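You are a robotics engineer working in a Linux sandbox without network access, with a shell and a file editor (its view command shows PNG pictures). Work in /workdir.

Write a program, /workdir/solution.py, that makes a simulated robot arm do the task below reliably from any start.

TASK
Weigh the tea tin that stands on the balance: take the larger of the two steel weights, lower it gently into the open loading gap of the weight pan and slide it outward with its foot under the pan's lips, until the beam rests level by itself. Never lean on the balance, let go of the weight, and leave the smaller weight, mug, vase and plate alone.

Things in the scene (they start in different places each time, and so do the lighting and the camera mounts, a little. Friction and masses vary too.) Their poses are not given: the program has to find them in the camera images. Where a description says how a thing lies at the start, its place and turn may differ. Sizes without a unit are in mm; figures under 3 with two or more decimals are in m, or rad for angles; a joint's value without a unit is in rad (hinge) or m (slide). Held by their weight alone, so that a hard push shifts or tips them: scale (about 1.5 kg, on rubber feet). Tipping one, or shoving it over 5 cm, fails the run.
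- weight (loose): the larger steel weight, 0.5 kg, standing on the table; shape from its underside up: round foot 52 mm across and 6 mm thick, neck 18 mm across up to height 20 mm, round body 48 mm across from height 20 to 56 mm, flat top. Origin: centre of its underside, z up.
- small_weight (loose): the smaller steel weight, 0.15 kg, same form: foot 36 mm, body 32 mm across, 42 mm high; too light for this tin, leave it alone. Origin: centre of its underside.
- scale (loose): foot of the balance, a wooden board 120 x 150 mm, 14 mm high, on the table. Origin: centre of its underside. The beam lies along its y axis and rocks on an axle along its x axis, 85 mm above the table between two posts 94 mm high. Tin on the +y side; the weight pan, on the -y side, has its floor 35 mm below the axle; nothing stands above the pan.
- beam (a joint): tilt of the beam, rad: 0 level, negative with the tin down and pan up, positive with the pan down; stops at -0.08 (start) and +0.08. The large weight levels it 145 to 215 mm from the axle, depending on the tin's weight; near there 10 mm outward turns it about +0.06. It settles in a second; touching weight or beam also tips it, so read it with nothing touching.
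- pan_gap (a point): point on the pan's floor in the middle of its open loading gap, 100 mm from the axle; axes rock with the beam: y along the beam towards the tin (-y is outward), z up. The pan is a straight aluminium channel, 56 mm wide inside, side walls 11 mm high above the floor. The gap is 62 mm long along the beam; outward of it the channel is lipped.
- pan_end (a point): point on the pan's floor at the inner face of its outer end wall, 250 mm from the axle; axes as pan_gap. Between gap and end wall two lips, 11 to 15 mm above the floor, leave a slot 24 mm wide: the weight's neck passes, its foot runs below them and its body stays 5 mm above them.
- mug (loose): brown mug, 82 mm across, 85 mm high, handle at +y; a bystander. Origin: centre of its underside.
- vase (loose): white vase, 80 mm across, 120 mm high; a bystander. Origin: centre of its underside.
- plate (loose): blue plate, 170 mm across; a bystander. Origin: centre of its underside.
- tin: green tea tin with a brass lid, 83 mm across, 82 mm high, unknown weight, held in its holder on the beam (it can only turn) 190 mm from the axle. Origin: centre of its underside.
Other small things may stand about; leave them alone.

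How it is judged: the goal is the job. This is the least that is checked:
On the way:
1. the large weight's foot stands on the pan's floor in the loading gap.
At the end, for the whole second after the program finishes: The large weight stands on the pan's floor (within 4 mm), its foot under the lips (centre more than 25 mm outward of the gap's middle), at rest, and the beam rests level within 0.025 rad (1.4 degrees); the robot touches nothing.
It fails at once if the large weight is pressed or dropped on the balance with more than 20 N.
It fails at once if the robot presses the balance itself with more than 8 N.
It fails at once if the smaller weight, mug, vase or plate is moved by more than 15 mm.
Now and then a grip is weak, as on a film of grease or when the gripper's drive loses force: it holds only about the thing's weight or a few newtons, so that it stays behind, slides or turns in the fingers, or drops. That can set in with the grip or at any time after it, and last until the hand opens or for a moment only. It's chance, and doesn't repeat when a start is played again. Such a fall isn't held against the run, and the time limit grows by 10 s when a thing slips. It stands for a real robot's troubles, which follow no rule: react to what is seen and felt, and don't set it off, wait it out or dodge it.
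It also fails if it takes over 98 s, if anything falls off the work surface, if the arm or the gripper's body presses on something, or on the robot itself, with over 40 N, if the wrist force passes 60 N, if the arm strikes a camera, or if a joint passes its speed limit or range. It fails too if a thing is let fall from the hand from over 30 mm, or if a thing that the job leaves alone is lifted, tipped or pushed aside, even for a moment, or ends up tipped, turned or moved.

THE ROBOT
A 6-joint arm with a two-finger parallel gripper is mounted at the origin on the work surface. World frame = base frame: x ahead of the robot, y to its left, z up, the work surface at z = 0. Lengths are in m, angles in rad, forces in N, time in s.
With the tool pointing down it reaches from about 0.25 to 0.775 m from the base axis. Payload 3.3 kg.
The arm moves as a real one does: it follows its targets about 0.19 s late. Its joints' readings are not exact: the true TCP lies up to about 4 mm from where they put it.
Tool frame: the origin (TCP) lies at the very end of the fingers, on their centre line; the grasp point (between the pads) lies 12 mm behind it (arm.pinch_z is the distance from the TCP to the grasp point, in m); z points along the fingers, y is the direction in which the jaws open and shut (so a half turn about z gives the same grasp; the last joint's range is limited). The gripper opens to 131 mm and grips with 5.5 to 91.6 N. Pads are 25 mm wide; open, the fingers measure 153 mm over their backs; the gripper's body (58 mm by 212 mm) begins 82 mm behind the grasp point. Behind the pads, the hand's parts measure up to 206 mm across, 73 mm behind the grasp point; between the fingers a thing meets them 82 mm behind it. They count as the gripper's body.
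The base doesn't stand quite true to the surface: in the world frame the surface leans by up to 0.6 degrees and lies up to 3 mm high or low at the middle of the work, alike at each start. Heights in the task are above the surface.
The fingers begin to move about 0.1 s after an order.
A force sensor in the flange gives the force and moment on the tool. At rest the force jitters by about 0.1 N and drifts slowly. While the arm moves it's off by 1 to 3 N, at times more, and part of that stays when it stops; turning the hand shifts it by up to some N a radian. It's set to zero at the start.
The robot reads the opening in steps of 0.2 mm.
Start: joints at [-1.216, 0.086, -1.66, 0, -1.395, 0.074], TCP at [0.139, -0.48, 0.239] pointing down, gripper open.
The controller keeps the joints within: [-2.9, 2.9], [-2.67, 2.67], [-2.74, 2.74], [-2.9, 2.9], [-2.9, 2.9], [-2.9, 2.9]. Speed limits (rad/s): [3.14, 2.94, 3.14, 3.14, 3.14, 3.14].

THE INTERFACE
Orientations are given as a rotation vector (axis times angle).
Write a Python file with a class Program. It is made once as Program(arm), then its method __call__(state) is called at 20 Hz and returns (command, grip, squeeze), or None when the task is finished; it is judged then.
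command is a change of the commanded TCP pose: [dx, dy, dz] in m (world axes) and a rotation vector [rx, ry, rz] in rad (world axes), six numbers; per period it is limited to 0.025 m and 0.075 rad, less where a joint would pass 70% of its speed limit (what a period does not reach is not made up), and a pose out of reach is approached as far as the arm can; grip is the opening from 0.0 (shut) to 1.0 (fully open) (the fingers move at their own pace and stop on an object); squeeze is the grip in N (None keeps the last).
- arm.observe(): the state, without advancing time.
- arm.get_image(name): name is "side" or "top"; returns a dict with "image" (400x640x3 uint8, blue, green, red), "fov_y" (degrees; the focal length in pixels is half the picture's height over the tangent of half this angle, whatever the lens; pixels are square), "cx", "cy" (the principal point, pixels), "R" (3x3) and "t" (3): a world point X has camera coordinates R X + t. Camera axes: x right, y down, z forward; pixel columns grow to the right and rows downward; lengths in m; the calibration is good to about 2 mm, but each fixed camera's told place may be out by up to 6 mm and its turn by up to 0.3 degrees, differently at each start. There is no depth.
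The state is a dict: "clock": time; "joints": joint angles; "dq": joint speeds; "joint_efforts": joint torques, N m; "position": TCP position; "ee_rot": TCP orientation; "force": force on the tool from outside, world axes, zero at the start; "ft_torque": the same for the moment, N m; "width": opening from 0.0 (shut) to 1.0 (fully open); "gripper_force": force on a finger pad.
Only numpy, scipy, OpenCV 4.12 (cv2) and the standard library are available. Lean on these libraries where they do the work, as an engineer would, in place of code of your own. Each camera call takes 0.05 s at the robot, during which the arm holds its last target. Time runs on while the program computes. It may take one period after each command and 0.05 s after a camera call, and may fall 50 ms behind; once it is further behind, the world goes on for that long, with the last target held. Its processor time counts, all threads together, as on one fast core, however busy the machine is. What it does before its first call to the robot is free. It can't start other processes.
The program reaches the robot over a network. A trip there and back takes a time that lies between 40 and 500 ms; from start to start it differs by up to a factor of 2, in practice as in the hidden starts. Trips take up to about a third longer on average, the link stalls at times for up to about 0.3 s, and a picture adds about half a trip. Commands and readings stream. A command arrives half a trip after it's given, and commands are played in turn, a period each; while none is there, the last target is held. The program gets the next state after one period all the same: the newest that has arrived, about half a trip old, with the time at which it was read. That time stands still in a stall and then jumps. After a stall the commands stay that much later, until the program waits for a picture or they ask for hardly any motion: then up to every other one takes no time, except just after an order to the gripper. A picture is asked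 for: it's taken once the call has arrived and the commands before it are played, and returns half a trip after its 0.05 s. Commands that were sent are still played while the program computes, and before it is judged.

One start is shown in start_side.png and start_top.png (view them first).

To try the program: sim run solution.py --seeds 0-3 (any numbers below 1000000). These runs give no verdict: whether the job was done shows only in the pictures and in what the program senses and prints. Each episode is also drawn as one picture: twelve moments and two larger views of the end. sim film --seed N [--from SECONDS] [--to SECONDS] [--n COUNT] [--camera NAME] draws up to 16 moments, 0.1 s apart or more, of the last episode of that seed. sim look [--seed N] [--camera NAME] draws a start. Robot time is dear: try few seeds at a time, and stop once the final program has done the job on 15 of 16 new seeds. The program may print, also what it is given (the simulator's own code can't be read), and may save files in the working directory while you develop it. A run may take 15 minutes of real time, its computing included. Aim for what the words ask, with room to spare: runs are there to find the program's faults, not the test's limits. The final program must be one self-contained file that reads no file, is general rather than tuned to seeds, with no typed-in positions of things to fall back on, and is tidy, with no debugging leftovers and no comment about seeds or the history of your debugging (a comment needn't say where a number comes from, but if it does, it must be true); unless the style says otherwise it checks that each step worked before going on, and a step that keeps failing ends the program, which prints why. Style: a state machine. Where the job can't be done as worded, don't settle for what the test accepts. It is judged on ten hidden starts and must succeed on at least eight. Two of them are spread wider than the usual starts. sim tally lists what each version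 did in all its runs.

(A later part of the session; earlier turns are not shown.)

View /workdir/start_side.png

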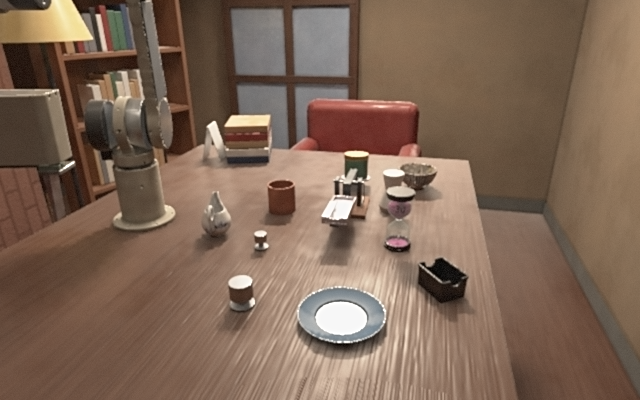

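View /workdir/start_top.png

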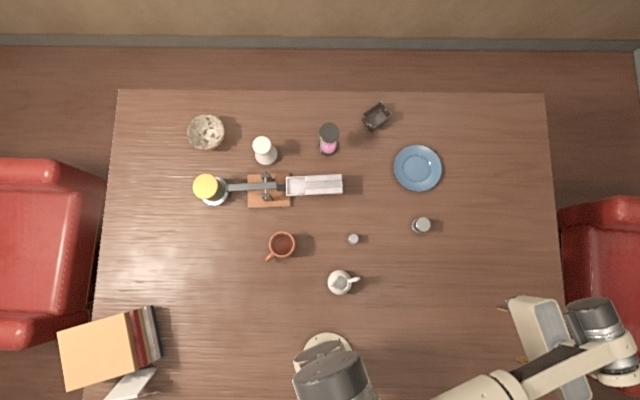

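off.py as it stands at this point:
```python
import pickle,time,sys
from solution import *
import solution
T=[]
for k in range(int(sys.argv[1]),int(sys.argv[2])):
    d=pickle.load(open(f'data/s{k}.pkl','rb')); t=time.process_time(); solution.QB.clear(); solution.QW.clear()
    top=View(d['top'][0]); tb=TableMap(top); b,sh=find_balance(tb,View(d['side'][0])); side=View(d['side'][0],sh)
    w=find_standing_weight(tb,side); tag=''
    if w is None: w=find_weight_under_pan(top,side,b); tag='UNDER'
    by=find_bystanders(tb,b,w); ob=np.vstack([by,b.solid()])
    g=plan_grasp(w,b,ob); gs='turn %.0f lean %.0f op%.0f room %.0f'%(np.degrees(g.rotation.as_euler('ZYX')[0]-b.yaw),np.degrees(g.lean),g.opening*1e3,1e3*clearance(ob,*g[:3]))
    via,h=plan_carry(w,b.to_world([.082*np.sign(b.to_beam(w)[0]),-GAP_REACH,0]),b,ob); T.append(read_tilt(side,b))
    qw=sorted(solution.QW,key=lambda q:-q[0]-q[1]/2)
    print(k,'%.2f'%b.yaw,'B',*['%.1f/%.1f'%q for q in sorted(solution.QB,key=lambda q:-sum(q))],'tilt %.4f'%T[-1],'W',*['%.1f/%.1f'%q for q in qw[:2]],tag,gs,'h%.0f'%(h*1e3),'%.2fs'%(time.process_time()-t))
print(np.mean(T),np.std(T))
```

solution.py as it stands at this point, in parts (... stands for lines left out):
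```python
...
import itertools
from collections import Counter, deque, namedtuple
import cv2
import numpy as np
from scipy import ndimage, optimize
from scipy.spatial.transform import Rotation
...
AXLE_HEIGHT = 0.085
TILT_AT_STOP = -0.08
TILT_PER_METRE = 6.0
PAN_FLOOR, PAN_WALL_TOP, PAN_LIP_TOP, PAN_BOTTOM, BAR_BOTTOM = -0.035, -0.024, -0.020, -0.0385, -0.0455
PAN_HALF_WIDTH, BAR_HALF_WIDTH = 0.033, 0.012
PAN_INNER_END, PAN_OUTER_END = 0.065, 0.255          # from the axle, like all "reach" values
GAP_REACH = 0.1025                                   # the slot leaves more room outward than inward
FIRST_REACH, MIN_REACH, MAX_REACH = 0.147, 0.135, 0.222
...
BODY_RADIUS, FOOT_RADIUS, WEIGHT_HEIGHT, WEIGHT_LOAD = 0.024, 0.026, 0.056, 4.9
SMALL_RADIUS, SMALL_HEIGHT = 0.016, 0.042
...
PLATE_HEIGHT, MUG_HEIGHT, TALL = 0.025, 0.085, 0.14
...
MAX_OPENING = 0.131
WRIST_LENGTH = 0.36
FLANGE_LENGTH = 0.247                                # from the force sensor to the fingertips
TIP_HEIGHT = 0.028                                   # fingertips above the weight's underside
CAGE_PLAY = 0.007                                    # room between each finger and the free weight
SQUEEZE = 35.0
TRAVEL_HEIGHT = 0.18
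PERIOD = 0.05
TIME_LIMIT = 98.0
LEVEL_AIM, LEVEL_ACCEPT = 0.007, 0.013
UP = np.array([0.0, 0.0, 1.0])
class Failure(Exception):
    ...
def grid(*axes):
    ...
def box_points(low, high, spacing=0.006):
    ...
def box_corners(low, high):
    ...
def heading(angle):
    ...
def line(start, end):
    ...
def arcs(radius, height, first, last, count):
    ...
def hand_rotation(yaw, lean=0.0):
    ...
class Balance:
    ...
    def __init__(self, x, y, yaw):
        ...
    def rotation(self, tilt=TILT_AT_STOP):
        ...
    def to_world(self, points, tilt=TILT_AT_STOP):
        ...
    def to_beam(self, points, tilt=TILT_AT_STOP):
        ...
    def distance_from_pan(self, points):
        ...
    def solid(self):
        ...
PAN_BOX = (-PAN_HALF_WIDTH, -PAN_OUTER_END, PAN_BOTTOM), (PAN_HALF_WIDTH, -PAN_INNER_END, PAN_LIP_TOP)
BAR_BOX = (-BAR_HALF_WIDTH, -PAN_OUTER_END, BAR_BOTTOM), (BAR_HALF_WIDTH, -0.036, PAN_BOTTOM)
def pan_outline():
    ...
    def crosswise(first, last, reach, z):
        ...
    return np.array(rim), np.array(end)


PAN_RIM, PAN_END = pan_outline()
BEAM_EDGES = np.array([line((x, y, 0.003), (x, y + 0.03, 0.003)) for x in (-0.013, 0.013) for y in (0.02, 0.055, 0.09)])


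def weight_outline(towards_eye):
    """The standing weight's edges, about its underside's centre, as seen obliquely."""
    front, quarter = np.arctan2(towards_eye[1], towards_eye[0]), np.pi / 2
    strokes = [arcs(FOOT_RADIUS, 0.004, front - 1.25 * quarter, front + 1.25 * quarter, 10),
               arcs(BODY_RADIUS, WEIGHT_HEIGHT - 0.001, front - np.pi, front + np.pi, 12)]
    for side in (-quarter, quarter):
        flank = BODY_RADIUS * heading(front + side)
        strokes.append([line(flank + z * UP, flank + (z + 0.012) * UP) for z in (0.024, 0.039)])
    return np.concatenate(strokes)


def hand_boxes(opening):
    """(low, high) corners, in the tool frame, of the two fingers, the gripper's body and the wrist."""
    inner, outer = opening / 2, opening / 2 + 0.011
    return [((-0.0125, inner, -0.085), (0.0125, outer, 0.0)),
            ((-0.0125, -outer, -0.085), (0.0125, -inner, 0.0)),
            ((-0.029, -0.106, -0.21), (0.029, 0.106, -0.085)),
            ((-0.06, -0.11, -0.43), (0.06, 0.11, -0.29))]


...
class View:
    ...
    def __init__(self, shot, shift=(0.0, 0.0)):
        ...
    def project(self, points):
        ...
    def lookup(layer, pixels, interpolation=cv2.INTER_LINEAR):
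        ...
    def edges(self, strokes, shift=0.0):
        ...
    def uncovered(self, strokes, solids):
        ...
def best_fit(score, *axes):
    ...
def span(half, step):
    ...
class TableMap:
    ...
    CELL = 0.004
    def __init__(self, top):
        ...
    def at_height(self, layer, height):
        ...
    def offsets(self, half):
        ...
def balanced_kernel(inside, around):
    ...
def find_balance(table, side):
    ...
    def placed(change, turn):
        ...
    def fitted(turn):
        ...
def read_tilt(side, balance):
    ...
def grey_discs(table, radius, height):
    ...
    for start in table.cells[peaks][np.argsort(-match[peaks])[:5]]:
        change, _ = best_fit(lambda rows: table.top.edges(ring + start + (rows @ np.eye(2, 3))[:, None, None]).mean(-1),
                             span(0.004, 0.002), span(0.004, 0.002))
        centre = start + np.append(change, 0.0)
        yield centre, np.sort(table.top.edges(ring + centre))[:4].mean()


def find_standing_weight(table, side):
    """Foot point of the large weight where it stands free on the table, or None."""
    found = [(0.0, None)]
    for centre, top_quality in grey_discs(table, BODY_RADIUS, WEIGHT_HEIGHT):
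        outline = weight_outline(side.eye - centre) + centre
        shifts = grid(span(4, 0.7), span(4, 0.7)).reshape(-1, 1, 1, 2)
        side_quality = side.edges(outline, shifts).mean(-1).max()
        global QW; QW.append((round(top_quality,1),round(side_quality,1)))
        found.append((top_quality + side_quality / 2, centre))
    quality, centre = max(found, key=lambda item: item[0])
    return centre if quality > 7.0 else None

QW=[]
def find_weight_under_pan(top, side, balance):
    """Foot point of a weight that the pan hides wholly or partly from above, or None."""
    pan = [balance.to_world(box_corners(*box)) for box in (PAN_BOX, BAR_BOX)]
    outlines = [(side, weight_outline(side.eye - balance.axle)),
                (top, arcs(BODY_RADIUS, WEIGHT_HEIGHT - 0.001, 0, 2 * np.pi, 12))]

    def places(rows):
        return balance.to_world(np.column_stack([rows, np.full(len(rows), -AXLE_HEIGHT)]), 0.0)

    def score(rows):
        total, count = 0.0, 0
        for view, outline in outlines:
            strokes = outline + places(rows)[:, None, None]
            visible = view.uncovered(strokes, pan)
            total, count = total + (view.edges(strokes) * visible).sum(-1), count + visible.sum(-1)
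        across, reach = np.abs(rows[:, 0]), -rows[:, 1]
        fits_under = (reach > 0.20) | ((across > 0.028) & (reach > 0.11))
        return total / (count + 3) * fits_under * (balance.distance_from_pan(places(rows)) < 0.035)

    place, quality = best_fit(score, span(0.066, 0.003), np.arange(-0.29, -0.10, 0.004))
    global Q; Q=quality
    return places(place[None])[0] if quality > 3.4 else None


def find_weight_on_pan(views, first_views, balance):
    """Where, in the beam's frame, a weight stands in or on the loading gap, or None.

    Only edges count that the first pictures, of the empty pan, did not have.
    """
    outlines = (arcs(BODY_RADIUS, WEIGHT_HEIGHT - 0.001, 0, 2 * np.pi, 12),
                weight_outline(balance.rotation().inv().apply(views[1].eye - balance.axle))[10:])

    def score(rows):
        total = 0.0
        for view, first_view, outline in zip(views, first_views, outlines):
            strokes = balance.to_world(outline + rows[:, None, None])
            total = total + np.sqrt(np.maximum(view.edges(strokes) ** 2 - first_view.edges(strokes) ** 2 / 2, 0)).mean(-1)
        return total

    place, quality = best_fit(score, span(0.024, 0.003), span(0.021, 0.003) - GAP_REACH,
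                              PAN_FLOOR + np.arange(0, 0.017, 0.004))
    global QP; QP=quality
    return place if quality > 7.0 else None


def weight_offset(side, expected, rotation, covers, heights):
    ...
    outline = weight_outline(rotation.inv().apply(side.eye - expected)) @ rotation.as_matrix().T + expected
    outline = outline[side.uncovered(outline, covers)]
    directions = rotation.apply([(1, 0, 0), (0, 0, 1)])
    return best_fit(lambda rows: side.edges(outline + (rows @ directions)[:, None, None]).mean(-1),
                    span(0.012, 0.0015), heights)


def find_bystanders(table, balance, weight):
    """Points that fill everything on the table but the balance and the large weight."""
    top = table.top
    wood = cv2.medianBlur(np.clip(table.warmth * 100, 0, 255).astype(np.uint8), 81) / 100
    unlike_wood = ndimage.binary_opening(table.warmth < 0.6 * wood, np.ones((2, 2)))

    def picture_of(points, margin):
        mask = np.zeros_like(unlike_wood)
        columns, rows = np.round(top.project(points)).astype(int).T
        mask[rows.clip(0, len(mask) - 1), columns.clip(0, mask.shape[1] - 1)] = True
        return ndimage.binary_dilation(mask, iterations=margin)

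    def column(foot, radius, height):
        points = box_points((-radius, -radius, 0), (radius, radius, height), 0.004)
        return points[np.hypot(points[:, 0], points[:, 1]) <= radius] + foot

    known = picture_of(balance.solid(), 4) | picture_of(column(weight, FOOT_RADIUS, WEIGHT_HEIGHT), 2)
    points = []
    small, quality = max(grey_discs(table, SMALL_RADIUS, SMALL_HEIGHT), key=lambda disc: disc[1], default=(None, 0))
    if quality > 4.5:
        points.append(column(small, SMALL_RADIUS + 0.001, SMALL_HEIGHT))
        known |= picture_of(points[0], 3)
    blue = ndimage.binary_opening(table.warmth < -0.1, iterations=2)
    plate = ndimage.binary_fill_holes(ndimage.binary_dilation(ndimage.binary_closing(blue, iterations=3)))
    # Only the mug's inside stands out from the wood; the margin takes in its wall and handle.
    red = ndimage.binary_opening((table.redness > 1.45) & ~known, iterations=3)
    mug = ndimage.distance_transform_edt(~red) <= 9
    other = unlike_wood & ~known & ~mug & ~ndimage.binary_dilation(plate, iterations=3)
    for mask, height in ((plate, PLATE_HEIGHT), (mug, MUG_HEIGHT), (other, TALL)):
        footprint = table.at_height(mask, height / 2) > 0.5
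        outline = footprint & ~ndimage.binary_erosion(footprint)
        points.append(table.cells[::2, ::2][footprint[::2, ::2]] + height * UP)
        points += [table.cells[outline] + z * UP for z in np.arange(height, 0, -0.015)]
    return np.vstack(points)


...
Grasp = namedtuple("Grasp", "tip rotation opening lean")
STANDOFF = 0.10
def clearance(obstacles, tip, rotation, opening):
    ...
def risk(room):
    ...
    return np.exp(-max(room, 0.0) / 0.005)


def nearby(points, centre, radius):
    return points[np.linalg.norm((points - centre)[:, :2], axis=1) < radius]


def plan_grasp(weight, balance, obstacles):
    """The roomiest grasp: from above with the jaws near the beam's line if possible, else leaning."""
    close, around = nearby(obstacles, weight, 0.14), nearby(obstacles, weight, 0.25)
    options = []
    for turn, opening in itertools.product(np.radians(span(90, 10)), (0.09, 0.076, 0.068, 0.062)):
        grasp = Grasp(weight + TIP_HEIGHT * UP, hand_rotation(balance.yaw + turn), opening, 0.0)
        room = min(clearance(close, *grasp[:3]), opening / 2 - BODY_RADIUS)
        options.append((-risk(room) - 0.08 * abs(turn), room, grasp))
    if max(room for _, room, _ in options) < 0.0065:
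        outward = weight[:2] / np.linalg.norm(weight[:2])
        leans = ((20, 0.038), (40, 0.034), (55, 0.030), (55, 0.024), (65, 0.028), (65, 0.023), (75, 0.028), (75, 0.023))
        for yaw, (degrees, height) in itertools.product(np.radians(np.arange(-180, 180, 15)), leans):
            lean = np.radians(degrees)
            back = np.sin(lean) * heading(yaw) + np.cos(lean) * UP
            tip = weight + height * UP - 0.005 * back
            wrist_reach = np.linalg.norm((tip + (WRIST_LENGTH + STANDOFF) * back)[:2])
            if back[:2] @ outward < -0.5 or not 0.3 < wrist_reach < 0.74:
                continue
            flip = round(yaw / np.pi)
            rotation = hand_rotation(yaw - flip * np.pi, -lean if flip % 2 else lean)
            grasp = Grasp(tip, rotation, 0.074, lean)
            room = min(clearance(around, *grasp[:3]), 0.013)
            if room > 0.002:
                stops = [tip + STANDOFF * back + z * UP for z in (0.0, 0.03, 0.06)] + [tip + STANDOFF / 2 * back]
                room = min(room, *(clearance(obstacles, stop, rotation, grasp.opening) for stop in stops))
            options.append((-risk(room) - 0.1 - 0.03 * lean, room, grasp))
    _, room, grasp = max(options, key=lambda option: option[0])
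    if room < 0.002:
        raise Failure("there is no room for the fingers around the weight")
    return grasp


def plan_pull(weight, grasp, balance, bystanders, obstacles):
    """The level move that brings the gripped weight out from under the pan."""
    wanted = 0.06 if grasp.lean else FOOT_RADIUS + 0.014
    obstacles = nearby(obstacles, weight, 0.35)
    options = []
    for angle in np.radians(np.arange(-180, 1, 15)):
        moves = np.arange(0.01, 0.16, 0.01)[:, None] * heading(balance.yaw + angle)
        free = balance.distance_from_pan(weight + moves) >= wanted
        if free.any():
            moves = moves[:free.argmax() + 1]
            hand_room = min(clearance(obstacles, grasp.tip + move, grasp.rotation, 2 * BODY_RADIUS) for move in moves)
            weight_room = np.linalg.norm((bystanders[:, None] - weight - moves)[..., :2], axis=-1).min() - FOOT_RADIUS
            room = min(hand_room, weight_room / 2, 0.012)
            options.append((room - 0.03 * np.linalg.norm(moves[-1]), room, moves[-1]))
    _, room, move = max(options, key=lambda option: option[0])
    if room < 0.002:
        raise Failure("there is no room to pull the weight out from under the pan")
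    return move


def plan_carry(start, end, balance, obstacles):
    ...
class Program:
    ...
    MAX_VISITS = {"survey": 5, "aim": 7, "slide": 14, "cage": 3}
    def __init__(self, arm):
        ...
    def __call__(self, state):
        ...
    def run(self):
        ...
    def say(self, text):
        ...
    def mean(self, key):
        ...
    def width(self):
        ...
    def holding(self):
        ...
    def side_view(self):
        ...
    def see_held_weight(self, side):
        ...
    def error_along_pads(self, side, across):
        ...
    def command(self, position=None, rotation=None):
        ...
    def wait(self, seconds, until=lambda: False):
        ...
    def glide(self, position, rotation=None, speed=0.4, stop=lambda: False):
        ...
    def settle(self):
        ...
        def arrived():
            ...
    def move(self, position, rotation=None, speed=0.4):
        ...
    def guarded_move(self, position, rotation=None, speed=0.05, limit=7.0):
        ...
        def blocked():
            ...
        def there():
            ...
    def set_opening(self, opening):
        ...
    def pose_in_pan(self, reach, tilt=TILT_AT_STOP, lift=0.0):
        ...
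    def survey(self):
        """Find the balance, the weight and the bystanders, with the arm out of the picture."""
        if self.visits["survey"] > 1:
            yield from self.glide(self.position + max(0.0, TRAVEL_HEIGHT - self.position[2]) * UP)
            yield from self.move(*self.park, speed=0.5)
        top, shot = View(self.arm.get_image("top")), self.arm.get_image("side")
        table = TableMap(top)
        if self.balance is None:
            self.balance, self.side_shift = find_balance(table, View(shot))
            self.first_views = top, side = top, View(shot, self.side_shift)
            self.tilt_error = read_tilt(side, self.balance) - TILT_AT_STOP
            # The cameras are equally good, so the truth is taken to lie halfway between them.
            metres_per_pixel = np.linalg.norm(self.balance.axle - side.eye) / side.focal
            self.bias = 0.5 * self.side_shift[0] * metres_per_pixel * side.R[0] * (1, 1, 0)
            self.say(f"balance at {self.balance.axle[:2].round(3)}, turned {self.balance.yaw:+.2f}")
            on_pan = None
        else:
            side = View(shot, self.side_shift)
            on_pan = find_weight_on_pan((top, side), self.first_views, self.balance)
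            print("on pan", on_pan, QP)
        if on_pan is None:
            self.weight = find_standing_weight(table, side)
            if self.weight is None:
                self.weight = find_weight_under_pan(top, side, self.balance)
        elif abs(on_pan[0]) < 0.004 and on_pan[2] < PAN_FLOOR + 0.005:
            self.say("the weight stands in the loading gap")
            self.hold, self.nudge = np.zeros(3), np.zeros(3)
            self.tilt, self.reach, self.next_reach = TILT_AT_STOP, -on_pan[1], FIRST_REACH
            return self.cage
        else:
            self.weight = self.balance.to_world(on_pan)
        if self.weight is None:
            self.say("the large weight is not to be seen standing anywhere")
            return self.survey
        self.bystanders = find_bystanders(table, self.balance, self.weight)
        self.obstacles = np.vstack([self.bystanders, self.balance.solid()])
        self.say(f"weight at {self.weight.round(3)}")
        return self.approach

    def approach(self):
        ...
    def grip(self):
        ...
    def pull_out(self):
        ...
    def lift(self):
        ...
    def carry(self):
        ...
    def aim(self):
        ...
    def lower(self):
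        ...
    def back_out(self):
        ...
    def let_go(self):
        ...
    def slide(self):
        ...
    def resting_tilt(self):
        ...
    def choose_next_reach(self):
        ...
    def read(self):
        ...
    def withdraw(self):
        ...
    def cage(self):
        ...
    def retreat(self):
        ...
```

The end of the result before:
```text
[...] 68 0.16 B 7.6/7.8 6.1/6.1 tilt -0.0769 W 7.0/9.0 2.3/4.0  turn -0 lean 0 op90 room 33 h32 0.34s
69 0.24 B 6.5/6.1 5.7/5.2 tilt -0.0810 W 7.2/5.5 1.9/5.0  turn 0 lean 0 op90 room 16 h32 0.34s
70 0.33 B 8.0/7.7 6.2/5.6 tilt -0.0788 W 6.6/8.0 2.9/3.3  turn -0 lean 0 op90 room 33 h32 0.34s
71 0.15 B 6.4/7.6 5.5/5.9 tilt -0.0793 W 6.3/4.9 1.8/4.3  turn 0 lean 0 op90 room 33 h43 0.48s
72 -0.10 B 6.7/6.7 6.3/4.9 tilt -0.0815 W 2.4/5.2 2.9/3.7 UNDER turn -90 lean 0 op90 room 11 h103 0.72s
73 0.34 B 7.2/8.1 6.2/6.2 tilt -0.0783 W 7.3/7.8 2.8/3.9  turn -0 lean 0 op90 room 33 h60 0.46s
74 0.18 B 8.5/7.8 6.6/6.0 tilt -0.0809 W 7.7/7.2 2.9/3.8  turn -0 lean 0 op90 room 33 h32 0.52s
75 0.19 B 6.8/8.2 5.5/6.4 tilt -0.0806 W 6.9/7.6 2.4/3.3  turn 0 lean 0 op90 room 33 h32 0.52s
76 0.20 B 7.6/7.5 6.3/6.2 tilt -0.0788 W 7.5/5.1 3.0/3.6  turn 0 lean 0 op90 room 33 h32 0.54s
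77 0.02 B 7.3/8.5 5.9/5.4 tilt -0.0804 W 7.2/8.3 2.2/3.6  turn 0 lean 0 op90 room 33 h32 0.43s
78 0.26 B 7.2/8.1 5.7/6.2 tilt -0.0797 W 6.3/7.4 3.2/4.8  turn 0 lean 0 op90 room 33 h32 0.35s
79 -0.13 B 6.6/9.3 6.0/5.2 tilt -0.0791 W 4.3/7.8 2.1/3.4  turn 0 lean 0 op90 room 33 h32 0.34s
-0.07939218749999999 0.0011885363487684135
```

```bash
cd /workdir; cat > o5.py <<'E'
import pickle,sys
from solution import *
import solution
L=[]
for k in map(int,sys.argv[1:]):
    d=pickle.load(open(f'data/s{k}.pkl','rb')); top=View(d['top'][0]); b,sh=find_balance(TableMap(top),View(d['side'][0])); side=View(d['side'][0],sh); R=[]
    w=find_weight_under_pan(top,side,b); print(k,None if w is None else b.to_beam(w,0).round(3),solution.Q)
    for v in(top,side):
        c=v.project(b.to_world([0,-.22,-.06])).astype(int);Z=7
        im=cv2.resize(v.image[c[1]-32:c[1]+32,c[0]-33:c[0]+33].astype(np.uint8),None,fx=Z,fy=Z,interpolation=cv2.INTER_CUBIC)
        if w is not None:
          for q in (v.project(weight_outline(side.eye-b.axle)+w)-c+[33.5,32.5]).reshape(-1,2)*Z: cv2.circle(im,tuple(q.astype(int)),1,(0,0,255),-1)
        R.append(im)
    L.append(np.vstack(R))
cv2.imwrite('z.png',np.hstack(L))
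E
python3 o5.py 12 23 72 54
```

View /workdir/z.png

```text
12 [-0.006 -0.242 -0.085] 3.636211417881742
23 [ 0.016 -0.226 -0.085] 4.932307137552464
72 [-0.001 -0.222 -0.085] 3.922686856833269
54 [-0.05  -0.164 -0.085] 4.565671032858948
```

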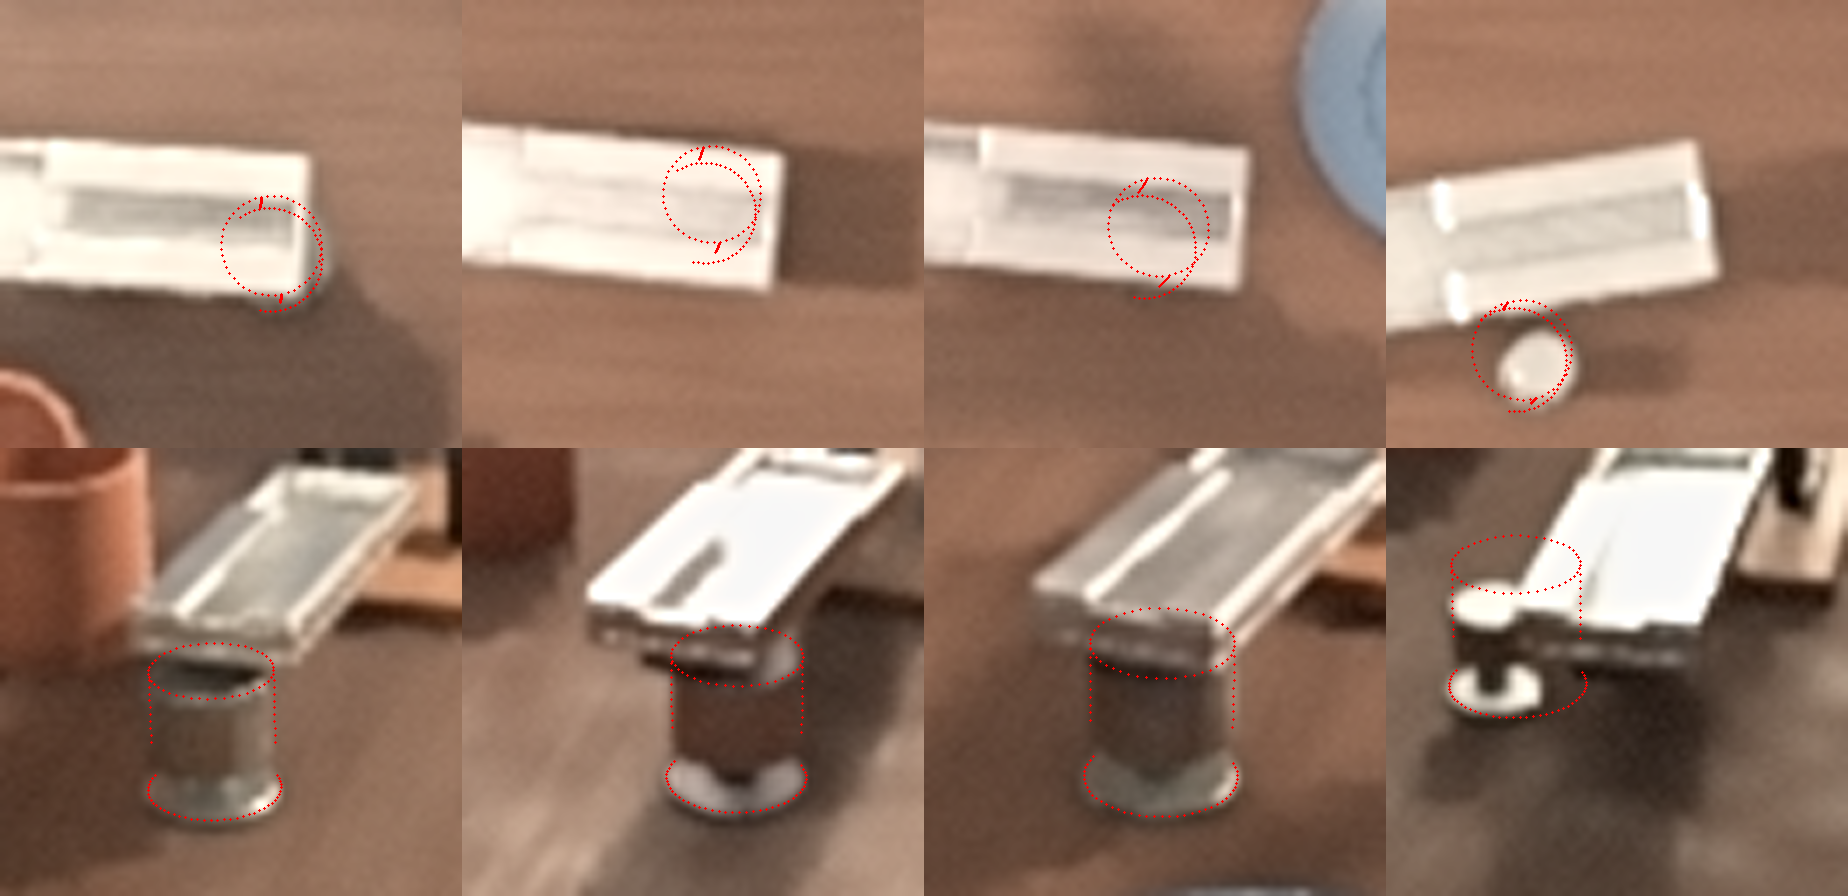

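```bash
cd /workdir; python3 - <<'E'
s=open('solution.py').read()
def between(a,b,new):
    global s
    i=s.index(a); j=s.index(b,i); s=s[:i]+new+s[j:]
def rep(a,b):
    global s
    assert s.count(a)==1,(a,s.count(a)); s=s.replace(a,b)
rep('''    """(low, high) corners, in the tool frame, of the two fingers, the gripper's body and the wrist."""
    inner, outer = opening / 2,''','''    """Corners, in the tool frame, of the room that fingers closing on the weight, body and wrist take."""
    inner, outer = BODY_RADIUS,''')
rep("def find_standing_weight(table, side):",'''def find_small_weight(table):
    """Foot point of the small weight, or None."""
    centre, quality = max(grey_discs(table, SMALL_RADIUS, SMALL_HEIGHT), key=lambda disc: disc[1], default=(None, 0))
    return centre if quality > 4.5 else None


def clear_of_small_weight(places, small):
    return True if small is None else np.linalg.norm(places - small, axis=-1) > 0.038


def find_standing_weight(table, side, small):''')
rep("found.append((top_quality + side_quality / 2, centre))","found.append(((top_quality + side_quality / 2) * clear_of_small_weight(centre, small), centre))")
rep("def find_weight_under_pan(top, side, balance):","def find_weight_under_pan(top, side, balance, small):")
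rep("(view.edges(strokes) * visible)","(np.minimum(view.edges(strokes), 4.0) * visible)")
rep("""        return total / (count + 3) * fits_under * (balance.distance_from_pan(places(rows)) < 0.035)
""","""        hidden = balance.distance_from_pan(places(rows)) < 0.035
        return total / (count + 3) * (fits_under & hidden & clear_of_small_weight(places(rows), small))
""")
rep("if quality > 3.4","if quality > 2.6")
rep("def find_bystanders(table, balance, weight):","def find_bystanders(table, balance, weight, small):")
between("    small, quality = max(grey_discs","        points.append(column(small","    if small is not None:\n")
rep("""        if on_pan is None:
            self.weight = find_standing_weight(table, side)""","""        small = find_small_weight(table)
        if on_pan is None:
            self.weight = find_standing_weight(table, side, small)""")
rep("find_weight_under_pan(top, side, self.balance)","find_weight_under_pan(top, side, self.balance, small)")
rep("find_bystanders(table, self.balance, self.weight)","find_bystanders(table, self.balance, self.weight, small)")
open('solution.py','w').write(s)
s=open('off.py').read()
s=s.replace("w=find_standing_weight(tb,side); tag=''","sm=find_small_weight(tb); w=find_standing_weight(tb,side,sm); u=find_weight_under_pan(top,side,b,sm); tag='Q%.2f'%solution.Q").replace("w=find_weight_under_pan(top,side,b); tag='UNDER'","w=u; tag+=' UNDER'+str(b.to_beam(w,0).round(3))").replace("(tb,b,w)","(tb,b,w,sm)")
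open('off.py','w').write(s)
E
OMP_NUM_THREADS=1 python3 off.py 0 80 > off.log; grep -E "UNDER|Q(2.[6-9]|3)" off.log; grep -v "turn -\?0 " off.log
cat > inj.py <<'E'

_Q=Program
class Program(_Q):
    done=False
    def __call__(s, st):
        c=super().__call__(st)
        if c is not None and not s.done and s.balance is not None:
            k=int(s.balance.axle[0]*1e4)%4 if MODE is None else MODE
            n=s.stepname(); x=abs(s.balance.to_beam(s.position-s.bias)[0])
            if (k==0 and n=='aim') or (k==1 and n=='aim' and x<.012) or (k==2 and n=='lower') or (k==3 and n=='aim' and x<.045):
                s.done=True; s.opening=.0495; print('INJECT',k,st['clock']); s.t0=st['clock']
        if s.done and s.t0 and st['clock']>s.t0+.6:
            s.t0=None
            if s.opening==.0495: s.opening=0.
        return c
E
```

```text
2 -0.10 B 6.8/8.6 5.9/5.3 tilt -0.0791 W 6.1/8.4 1.9/3.1 Q2.91 turn 0 lean 0 op90 room 33 h32 0.51s
3 0.13 B 6.9/8.4 5.6/6.0 tilt -0.0803 W 6.0/7.8 2.6/4.1 Q2.73 turn -0 lean 0 op90 room 33 h32 0.53s
7 -0.03 B 7.8/8.4 6.7/4.6 tilt -0.0792 W 7.3/9.4 2.7/2.7 Q2.60 turn -0 lean 0 op90 room 31 h32 0.55s
12 -0.07 B 7.3/6.7 6.1/5.5 tilt -0.0788 W 3.5/3.7 2.1/5.2 Q2.98 UNDER[-0.006 -0.242 -0.085] turn 79 lean 65 op74 room 15 h103 0.74s
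19 -0.12 B 7.7/8.6 6.2/5.7 tilt -0.0782 W 7.8/5.2 2.8/4.0 Q2.67 turn 0 lean 0 op90 room 33 h32 0.71s
23 -0.10 B 7.8/9.2 6.4/5.7 tilt -0.0780 W 1.9/5.6 2.4/3.4 Q3.20 UNDER[ 0.017 -0.227 -0.085] turn -84 lean 75 op74 room 14 h103 0.95s
27 0.02 B 7.0/8.0 5.9/5.2 tilt -0.0800 W 7.8/7.7 5.0/3.6 Q3.14 turn 0 lean 0 op90 room 22 h32 0.77s
32 0.01 B 7.4/7.9 6.1/5.6 tilt -0.0776 W 6.1/6.9 3.0/3.4 Q2.72 turn 0 lean 0 op90 room 33 h32 0.52s
40 -0.12 B 7.1/9.0 6.6/5.7 tilt -0.0800 W 8.4/8.6 3.2/3.1 Q2.74 turn -0 lean 0 op90 room 30 h60 0.50s
46 0.15 B 7.4/7.7 6.0/6.1 tilt -0.0800 W 5.8/6.4 2.9/4.1 Q2.61 turn 0 lean 0 op90 room 28 h32 0.51s
47 -0.10 B 7.1/9.2 6.3/6.5 tilt -0.0776 W 6.7/7.2 3.2/3.5 Q2.87 turn 60 lean 0 op90 room 22 h45 0.52s
48 0.18 B 6.8/8.5 6.1/6.1 tilt -0.0807 W 6.7/8.3 2.0/4.3 Q2.76 turn 0 lean 0 op90 room 22 h32 0.59s
50 0.33 B 7.7/8.7 6.3/6.7 tilt -0.0797 W 7.7/8.5 2.6/3.8 Q2.84 turn 0 lean 0 op90 room 30 h32 0.53s
53 0.31 B 7.7/7.9 6.5/5.8 tilt -0.0808 W 7.0/8.2 2.1/4.5 Q2.83 turn -0 lean 0 op90 room 33 h32 0.79s
56 0.20 B 7.1/8.3 5.8/6.3 tilt -0.0800 W 6.3/7.1 2.4/4.4 Q2.61 turn 0 lean 0 op90 room 33 h32 0.80s
61 0.20 B 7.1/8.2 5.5/6.1 tilt -0.0789 W 7.1/7.5 1.6/5.1 Q2.69 turn -0 lean 0 op90 room 24 h60 0.57s
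62 -0.01 B 7.7/7.9 6.6/5.6 tilt -0.0765 W 7.3/8.7 2.4/3.3 Q2.61 turn 0 lean 0 op90 room 33 h103 0.75s
65 -0.04 B 7.3/7.9 5.7/4.9 tilt -0.0810 W 6.2/8.2 2.2/4.0 Q2.66 turn -0 lean 0 op90 room 33 h32 0.74s
68 0.16 B 7.6/7.8 6.1/6.1 tilt -0.0769 W 7.0/9.0 2.3/4.0 Q2.62 turn -0 lean 0 op90 room 33 h32 0.54s
72 -0.10 B 6.7/6.7 6.3/4.9 tilt -0.0815 W 2.4/5.2 2.9/3.7 Q3.14 UNDER[-0.002 -0.223 -0.085] turn 51 lean 65 op74 room 6 h103 0.54s
73 0.34 B 7.2/8.1 6.2/6.2 tilt -0.0783 W 7.3/7.8 2.8/3.9 Q3.05 turn -0 lean 0 op90 room 33 h60 0.49s
79 -0.13 B 6.6/9.3 6.0/5.2 tilt -0.0791 W 4.3/7.8 2.1/3.4 Q2.91 turn 0 lean 0 op90 room 33 h32 0.47s
9 0.23 B 7.5/6.6 6.1/5.3 tilt -0.0807 W 6.5/5.7 2.6/4.2 Q2.08 turn 30 lean 0 op90 room 22 h60 0.51s
12 -0.07 B 7.3/6.7 6.1/5.5 tilt -0.0788 W 3.5/3.7 2.1/5.2 Q2.98 UNDER[-0.006 -0.242 -0.085] turn 79 lean 65 op74 room 15 h103 0.74s
23 -0.10 B 7.8/9.2 6.4/5.7 tilt -0.0780 W 1.9/5.6 2.4/3.4 Q3.20 UNDER[ 0.017 -0.227 -0.085] turn -84 lean 75 op74 room 14 h103 0.95s
45 0.26 B 7.1/8.2 5.7/6.3 tilt -0.0815 W 6.5/7.2 2.2/7.1 Q1.95 turn -40 lean 0 op90 room 24 h45 0.53s
47 -0.10 B 7.1/9.2 6.3/6.5 tilt -0.0776 W 6.7/7.2 3.2/3.5 Q2.87 turn 60 lean 0 op90 room 22 h45 0.52s
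57 0.01 B 7.3/8.1 6.3/5.7 tilt -0.0789 W 7.8/4.8 4.0/4.2 Q2.25 turn 10 lean 0 op90 room 22 h60 0.58s
59 0.03 B 6.8/8.6 6.3/5.9 tilt -0.0798 W 7.4/6.3 2.6/4.1 Q2.32 turn 20 lean 0 op90 room 22 h60 0.54s
66 0.17 B 7.6/8.4 6.2/6.6 tilt -0.0810 W 6.8/5.6 2.0/4.5 Q2.51 turn 20 lean 0 op90 room 18 h32 0.71s
72 -0.10 B 6.7/6.7 6.3/4.9 tilt -0.0815 W 2.4/5.2 2.9/3.7 Q3.14 UNDER[-0.002 -0.223 -0.085] turn 51 lean 65 op74 room 6 h103 0.54s
-0.07939218749999999 0.0011885363487684135
```

```bash
cd /workdir; python3 - <<'E'
s=open('solution.py').read()
def between(a,b,new):
    global s
    i=s.index(a); j=s.index(b,i); s=s[:i]+new+s[j:]
def rep(a,b):
    global s
    assert s.count(a)==1,(a,s.count(a)); s=s.replace(a,b)
between("def find_weight_under_pan(","def find_weight_on_pan",'''def find_weight_under_pan(table, side, balance, small):
    """Foot point of a weight that the pan hides wholly or partly from above, or None."""
    top = table.top
    pan = [balance.to_world(box_corners(*box)) for box in (PAN_BOX, BAR_BOX)]
    outlines = (side, weight_outline(side.eye - balance.axle)), (top, WEIGHT_TOP)

    def places(rows):
        return balance.to_world(np.column_stack([rows, np.full(len(rows), -AXLE_HEIGHT)]), 0.0)

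    def score(rows):
        feet = places(rows)
        total, count = 0.0, 0
        for view, outline in outlines:
            strokes = outline + feet[:, None, None]
            visible = view.uncovered(strokes, pan)
            total, count = total + (view.edges(strokes) * visible).sum(-1), count + visible.sum(-1)
        face = WEIGHT_TOP * (0.8, 0.8, 1) + feet[:, None, None]
        wood_instead = (top.uncovered(face, pan) * (top.lookup(table.grey, top.project(face)).mean(-1) < 0.35)).sum(-1)
        across, reach = np.abs(rows[:, 0]), -rows[:, 1]
        fits_under = (reach > 0.20) | ((across > 0.028) & (reach > 0.11))
        possible = fits_under & (balance.distance_from_pan(feet) < 0.035) & clear_of_small_weight(feet, small)
        return (total / (count + 3) - 0.4 * wood_instead) * possible

    place, quality = best_fit(score, span(0.066, 0.003), np.arange(-0.29, -0.10, 0.004))
    global Q; Q=quality
    return places(place[None])[0] if quality > 3.0 else None


''')
rep("def weight_outline(","WEIGHT_TOP = arcs(BODY_RADIUS, WEIGHT_HEIGHT - 0.001, 0, 2 * np.pi, 12)\n\n\ndef weight_outline(")
rep("""0.09)])


WEIGHT_TOP""","""0.09)])
WEIGHT_TOP""")
between("    outlines = (arcs(BODY_RADIUS","    def score(rows):\n        total = 0.0",'''    outlines = WEIGHT_TOP, weight_outline(balance.rotation().inv().apply(views[1].eye - balance.axle), with_foot=False)

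''')
between("def weight_outline(","    for side in (-quarter",'''def weight_outline(towards_eye, with_foot=True):
    """The standing weight's edges, about its underside's centre, as seen obliquely."""
    front, quarter = np.arctan2(towards_eye[1], towards_eye[0]), np.pi / 2
    strokes = [WEIGHT_TOP]
    if with_foot:
        strokes.append(arcs(FOOT_RADIUS, 0.004, front - 1.25 * quarter, front + 1.25 * quarter, 10))
''')
rep("find_weight_under_pan(top, side, self.balance, small)","find_weight_under_pan(table, side, self.balance, small)")
between("def plan_grasp(","def plan_pull",'''def upright_grasp(weight, balance, obstacles):
    """The best grasp from above, and its room; jaws near the beam's line are preferred."""
    obstacles = nearby(obstacles, weight, 0.14)
    options = []
    for turn, opening in itertools.product(np.radians(span(90, 10)), (0.09, 0.076, 0.068, 0.062)):
        grasp = Grasp(weight + TIP_HEIGHT * UP, hand_rotation(balance.yaw + turn), opening, 0.0)
        room = min(clearance(obstacles, *grasp[:3]), opening / 2 - BODY_RADIUS)
        options.append((risk(room) + 0.08 * abs(turn), grasp, room))
    return min(options, key=lambda option: option[0])[1:]


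def leaning_grasp(weight, obstacles):
    """The roomiest grasp with the fingers reaching in at a slant, and its room."""
    around = nearby(obstacles, weight, 0.25)
    outward = weight[:2] / np.linalg.norm(weight[:2])

    def rated(row):
        yaw, lean, height = np.clip(row, (-np.inf, 0.2, 0.021), (np.inf, 1.35, 0.036))
        back = np.sin(lean) * heading(yaw) + np.cos(lean) * UP
        half_turns = round(yaw / np.pi)              # the same grasp, with the last joint within its range
        rotation = hand_rotation(yaw - half_turns * np.pi, -lean if half_turns % 2 else lean)
        grasp = Grasp(weight + height * UP - 0.005 * back, rotation, 0.076, lean)
        wrist_reach = np.linalg.norm((grasp.tip + (WRIST_LENGTH + STANDOFF) * back)[:2])
        if back[:2] @ outward < -0.5 or not 0.3 < wrist_reach < 0.74:
            return grasp, -1.0
        room = min(clearance(around, *grasp[:3]), 0.014)
        if room > 0.002:
            way_in = [STANDOFF / 2 * back] + [STANDOFF * back + z * UP for z in (0.0, 0.03, 0.06)]
            room = min(room, *(clearance(obstacles, grasp.tip + stop, rotation, grasp.opening) for stop in way_in))
        return grasp, room

    def score(rows):
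        return [1000 * room - grasp.lean for grasp, room in map(rated, rows)]

    return rated(best_fit(score, np.radians(np.arange(-180, 180, 15)), np.radians(np.arange(30, 76, 15)), (0.023, 0.032))[0])


def plan_grasp(weight, balance, obstacles):
    grasp, room = upright_grasp(weight, balance, obstacles)
    if room < 0.0065:
        grasp, room = max((grasp, room + 0.002), leaning_grasp(weight, obstacles), key=lambda option: option[1])
    if room < 0.003:
        raise Failure("there is no room for the fingers around the weight")
    return grasp


''')
open('solution.py','w').write(s)
E
sed -i 's/find_weight_under_pan(top,/find_weight_under_pan(tb,/' off.py; OMP_NUM_THREADS=1 python3 off.py 0 80 > off.log; grep -E "UNDER|Q(2.[8-9]|[345])" off.log | cut -d' ' -f1,11-
cat > syn.py <<'E'
import pickle,time
from solution import *
rng=np.random.default_rng(0)
for k in range(80):
    d=pickle.load(open(f'data/s{k}.pkl','rb')); top=View(d['top'][0]); tb=TableMap(top); b,sh=find_balance(tb,View(d['side'][0])); side=View(d['side'][0],sh)
    sm=find_small_weight(tb); w0=find_standing_weight(tb,side,sm)
    if w0 is None: continue
    by=find_bystanders(tb,b,w0,sm); ob=np.vstack([by,b.solid()])
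    for _ in range(200):
        l=np.array([rng.uniform(-.07,.07),rng.uniform(-.3,-.12),-.085]); w=b.to_world(l,0)
        if (-l[1]>.215 or abs(l[0])>.037 and -l[1]>.15) and w[0]<.58 and w[1]<.08 and np.linalg.norm((by-w)[:,:2],axis=1).min()>.045: break
    else: continue
    t=time.process_time()
    try:
        g=plan_grasp(w,b,ob); r='turn %.0f lean %.0f z %.0f room %.1f'%(np.degrees(g.rotation.as_euler('ZYX')[0]-b.yaw),np.degrees(g.lean),g.tip[2]*1e3,1e3*clearance(ob,*g[:3]))
        if g.lean or b.distance_from_pan(w)<.036: r+=' pull '+str(b.rotation(0).inv().apply(plan_pull(w,g,b,by,ob))[:2].round(3))
    except Failure as e: r='FAIL '+str(e)
    print(k,l[:2].round(3),r,'%.1fs'%(time.process_time()-t))
E
OMP_NUM_THREADS=1 python3 syn.py
```

```text
2 Q2.82 turn 0 lean 0 op90 room 33 h32 0.76s
3 Q3.03 turn -0 lean 0 op90 room 33 h32 0.66s
7 Q3.63 turn -0 lean 0 op90 room 31 h32 0.84s
12 Q3.66 UNDER[-0.006 -0.242 -0.085] turn 75 lean 59 op76 room 14 h103 1.53s
23 Q5.04 UNDER[ 0.015 -0.226 -0.085] turn -83 lean 71 op76 room 14 h103 1.30s
27 Q5.39 turn 0 lean 0 op90 room 22 h32 0.66s
32 Q2.96 turn 0 lean 0 op90 room 33 h32 0.75s
46 Q2.91 turn 0 lean 0 op90 room 28 h32 0.78s
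47 Q3.28 turn 60 lean 0 op90 room 22 h45 0.61s
48 Q2.89 turn 0 lean 0 op90 room 22 h32 0.56s
50 Q3.08 turn 0 lean 0 op90 room 30 h32 0.59s
53 Q3.02 turn -0 lean 0 op90 room 33 h32 0.57s
56 Q2.89 turn 0 lean 0 op90 room 33 h32 0.71s
61 Q2.85 turn -0 lean 0 op90 room 24 h60 0.83s
66 Q3.15 turn 20 lean 0 op90 room 18 h32 0.82s
72 Q3.92 UNDER[-0.001 -0.222 -0.085] turn 56 lean 61 op76 room 9 h103 0.97s
79 Q3.46 turn 0 lean 0 op90 room 33 h32 0.48s
0 [-0.028 -0.224] FAIL there is no room to pull the weight out from under the pan 0.5s
1 [-0.066 -0.278] turn -0 lean 0 z 28 room 20.5 0.0s
2 [ 0.016 -0.231] turn -71 lean 58 z 18 room 9.8 pull [-0.116 -0.031] 0.5s
4 [-0.055 -0.188] turn -0 lean 0 z 28 room 9.1 pull [-0.02  0.  ] 0.1s
5 [-0.005 -0.248] turn 49 lean 56 z 19 room 14.0 pull [-0.09 -0.  ] 0.5s
6 [-0.038 -0.175] turn 3 lean 31 z 17 room 11.7 pull [-0.06 -0.  ] 0.5s
7 [ 0.027 -0.265] turn -60 lean 0 z 28 room 8.4 pull [ 0.02  -0.035] 0.1s
8 [-0.034 -0.272] turn 60 lean 0 z 28 room 15.3 pull [-0.026 -0.015] 0.1s
9 [-0.042 -0.185] turn 2 lean 27 z 17 room 14.0 pull [-0.06 -0.  ] 0.7s
10 [-0.061 -0.161] turn -0 lean 0 z 28 room 15.1 pull [-0.02 -0.  ] 0.1s
11 [-0.068 -0.213] turn -0 lean 0 z 28 room 22.8 pull [-0.01 -0.  ] 0.2s
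13 [-0.049 -0.264] turn 30 lean 0 z 28 room 15.0 pull [-0.03 -0.  ] 0.1s
14 [-0.043 -0.16 ] turn 2 lean 28 z 17 room 14.0 pull [-0.036 -0.135] 0.8s
15 [ 0.052 -0.243] turn -10 lean 0 z 28 room 7.6 pull [ 0.021 -0.021] 0.1s
16 [-0.046 -0.273] turn 40 lean 0 z 28 room 19.1 pull [-0.017 -0.01 ] 0.1s
17 [-0.053 -0.286] turn 30 lean 0 z 28 room 21.2 0.0s
18 [-0.058 -0.195] turn -0 lean 0 z 28 room 12.6 pull [-0.02  0.  ] 0.2s
19 [ 0.012 -0.276] turn 93 lean 11 z 17 room 14.3 pull [-0.01  -0.039] 0.4s
20 [-0.069 -0.17 ] turn 0 lean 0 z 28 room 23.6 0.0s
21 [-0.054 -0.18 ] turn -0 lean 0 z 28 room 8.4 pull [-0.02  0.  ] 0.1s
24 [-0.063 -0.252] turn 10 lean 0 z 28 room 21.2 pull [-0.01 -0.  ] 0.1s
26 [-0.069 -0.163] turn -0 lean 0 z 28 room 23.8 0.0s
27 [ 0.06  -0.224] turn 0 lean 0 z 28 room 14.8 pull [ 0.014 -0.014] 0.1s
28 [-0.054 -0.224] turn -0 lean 0 z 28 room 8.9 pull [-0.02 -0.  ] 0.1s
29 [-0.035 -0.241] turn 66 lean 52 z 19 room 14.0 pull [-0.021 -0.077] 0.7s
30 [-0.061 -0.165] turn 0 lean 0 z 28 room 15.5 pull [-0.02 -0.  ] 0.1s
31 [-0.046 -0.197] turn 2 lean 21 z 16 room 14.0 pull [-0.05 -0.  ] 0.6s
32 [-0.069 -0.168] turn 0 lean 0 z 28 room 23.9 0.0s
33 [-0.059 -0.159] turn 0 lean 0 z 28 room 13.3 pull [-0.02 -0.  ] 0.1s
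34 [-0.021 -0.267] turn 78 lean 20 z 16 room 14.1 pull [-0.013 -0.048] 0.7s
35 [-0.057 -0.177] turn -0 lean 0 z 28 room 11.3 pull [-0.02 -0.  ] 0.1s
36 [-0.045 -0.268] turn 30 lean 0 z 28 room 13.2 pull [-0.03 -0.  ] 0.1s
38 [-0.053 -0.291] turn 20 lean 0 z 28 room 17.8 0.0s
40 [ 0.01  -0.238] turn 50 lean 63 z 21 room 8.3 pull [-0.071 -0.071] 0.5s
41 [-0.06  -0.195] turn 0 lean 0 z 28 room 14.6 pull [-0.02 -0.  ] 0.2s
42 [-0.061 -0.288] turn 10 lean 0 z 28 room 19.9 0.0s
43 [-0.067 -0.152] turn 0 lean 0 z 28 room 21.3 pull [-0.01 -0.  ] 0.1s
44 [-0.015 -0.23 ] turn 30 lean 60 z 20 room 14.0 pull [-0.08 -0.  ] 1.0s
46 [-0.068 -0.171] turn 0 lean 0 z 28 room 22.9 pull [-0.01 -0.  ] 0.2s
47 [-0.041 -0.294] turn 50 lean 0 z 28 room 22.1 0.0s
48 [-0.062 -0.223] turn 0 lean 0 z 28 room 16.8 pull [-0.02 -0.  ] 0.1s
49 [-0.058 -0.244] turn 0 lean 0 z 28 room 13.0 pull [-0.02 -0.  ] 0.1s
51 [-0.011 -0.226] turn 43 lean 65 z 19 room 12.9 pull [-0.09 -0.  ] 0.5s
52 [-0.037 -0.227] turn 50 lean 57 z 20 room 14.0 pull [ 0.055 -0.095] 0.6s
54 [ 0.005 -0.275] turn -90 lean 11 z 16 room 14.0 pull [-0.   -0.04] 0.6s
55 [-0.048 -0.3  ] turn 30 lean 0 z 28 room 18.8 0.0s
57 [-0.043 -0.179] FAIL there is no room for the fingers around the weight 0.2s
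58 [ 0.039 -0.252] turn -30 lean 0 z 28 room 7.5 pull [ 0.02  -0.035] 0.1s
59 [ 0.005 -0.257] turn -84 lean 39 z 17 room 14.0 pull [-0.035 -0.061] 0.6s
60 [-0.059 -0.164] turn 0 lean 0 z 28 room 13.7 pull [-0.02 -0.  ] 0.1s
61 [-0.04  -0.188] turn 3 lean 30 z 17 room 14.0 pull [-0.05  -0.087] 0.8s
62 [ 0.014 -0.25 ] turn -58 lean 45 z 18 room 14.0 pull [ 0.018 -0.068] 0.5s
63 [-0.059 -0.218] turn -0 lean 0 z 28 room 13.8 pull [-0.02 -0.  ] 0.1s
64 [-0.034 -0.26 ] turn 50 lean 0 z 28 room 8.5 pull [-0.035 -0.02 ] 0.1s
65 [-0.047 -0.263] turn 30 lean 0 z 28 room 15.7 pull [-0.03  0.  ] 0.1s
66 [-0.062 -0.181] turn 0 lean 0 z 28 room 16.4 pull [-0.02 -0.  ] 0.1s
67 [-0.036 -0.294] turn 60 lean 0 z 28 room 22.1 0.0s
68 [-0.041 -0.211] turn 55 lean 69 z 22 room 14.1 pull [-0.06 -0.  ] 0.5s
69 [-0.054 -0.151] turn 0 lean 0 z 28 room 8.6 pull [-0.02 -0.  ] 0.1s
70 [-0.043 -0.172] turn 3 lean 30 z 20 room 14.0 pull [-0.057 -0.057] 0.4s
71 [-0.044 -0.213] turn 35 lean 66 z 34 room 9.3 pull [-0.05 -0.  ] 0.5s
73 [ 0.    -0.268] turn -90 lean 21 z 16 room 14.0 pull [-0.013 -0.048] 0.9s
74 [-0.06  -0.221] turn -0 lean 0 z 28 room 14.7 pull [-0.02  0.  ] 0.2s
77 [-0.05  -0.162] turn 1 lean 15 z 16 room 14.0 pull [-0.05 -0.  ] 0.9s
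78 [-0.066 -0.18 ] turn 0 lean 0 z 28 room 20.2 pull [-0.01 -0.  ] 0.1s
79 [-0.063 -0.152] turn 0 lean 0 z 28 room 17.7 pull [-0.01 -0.  ] 0.1s
```

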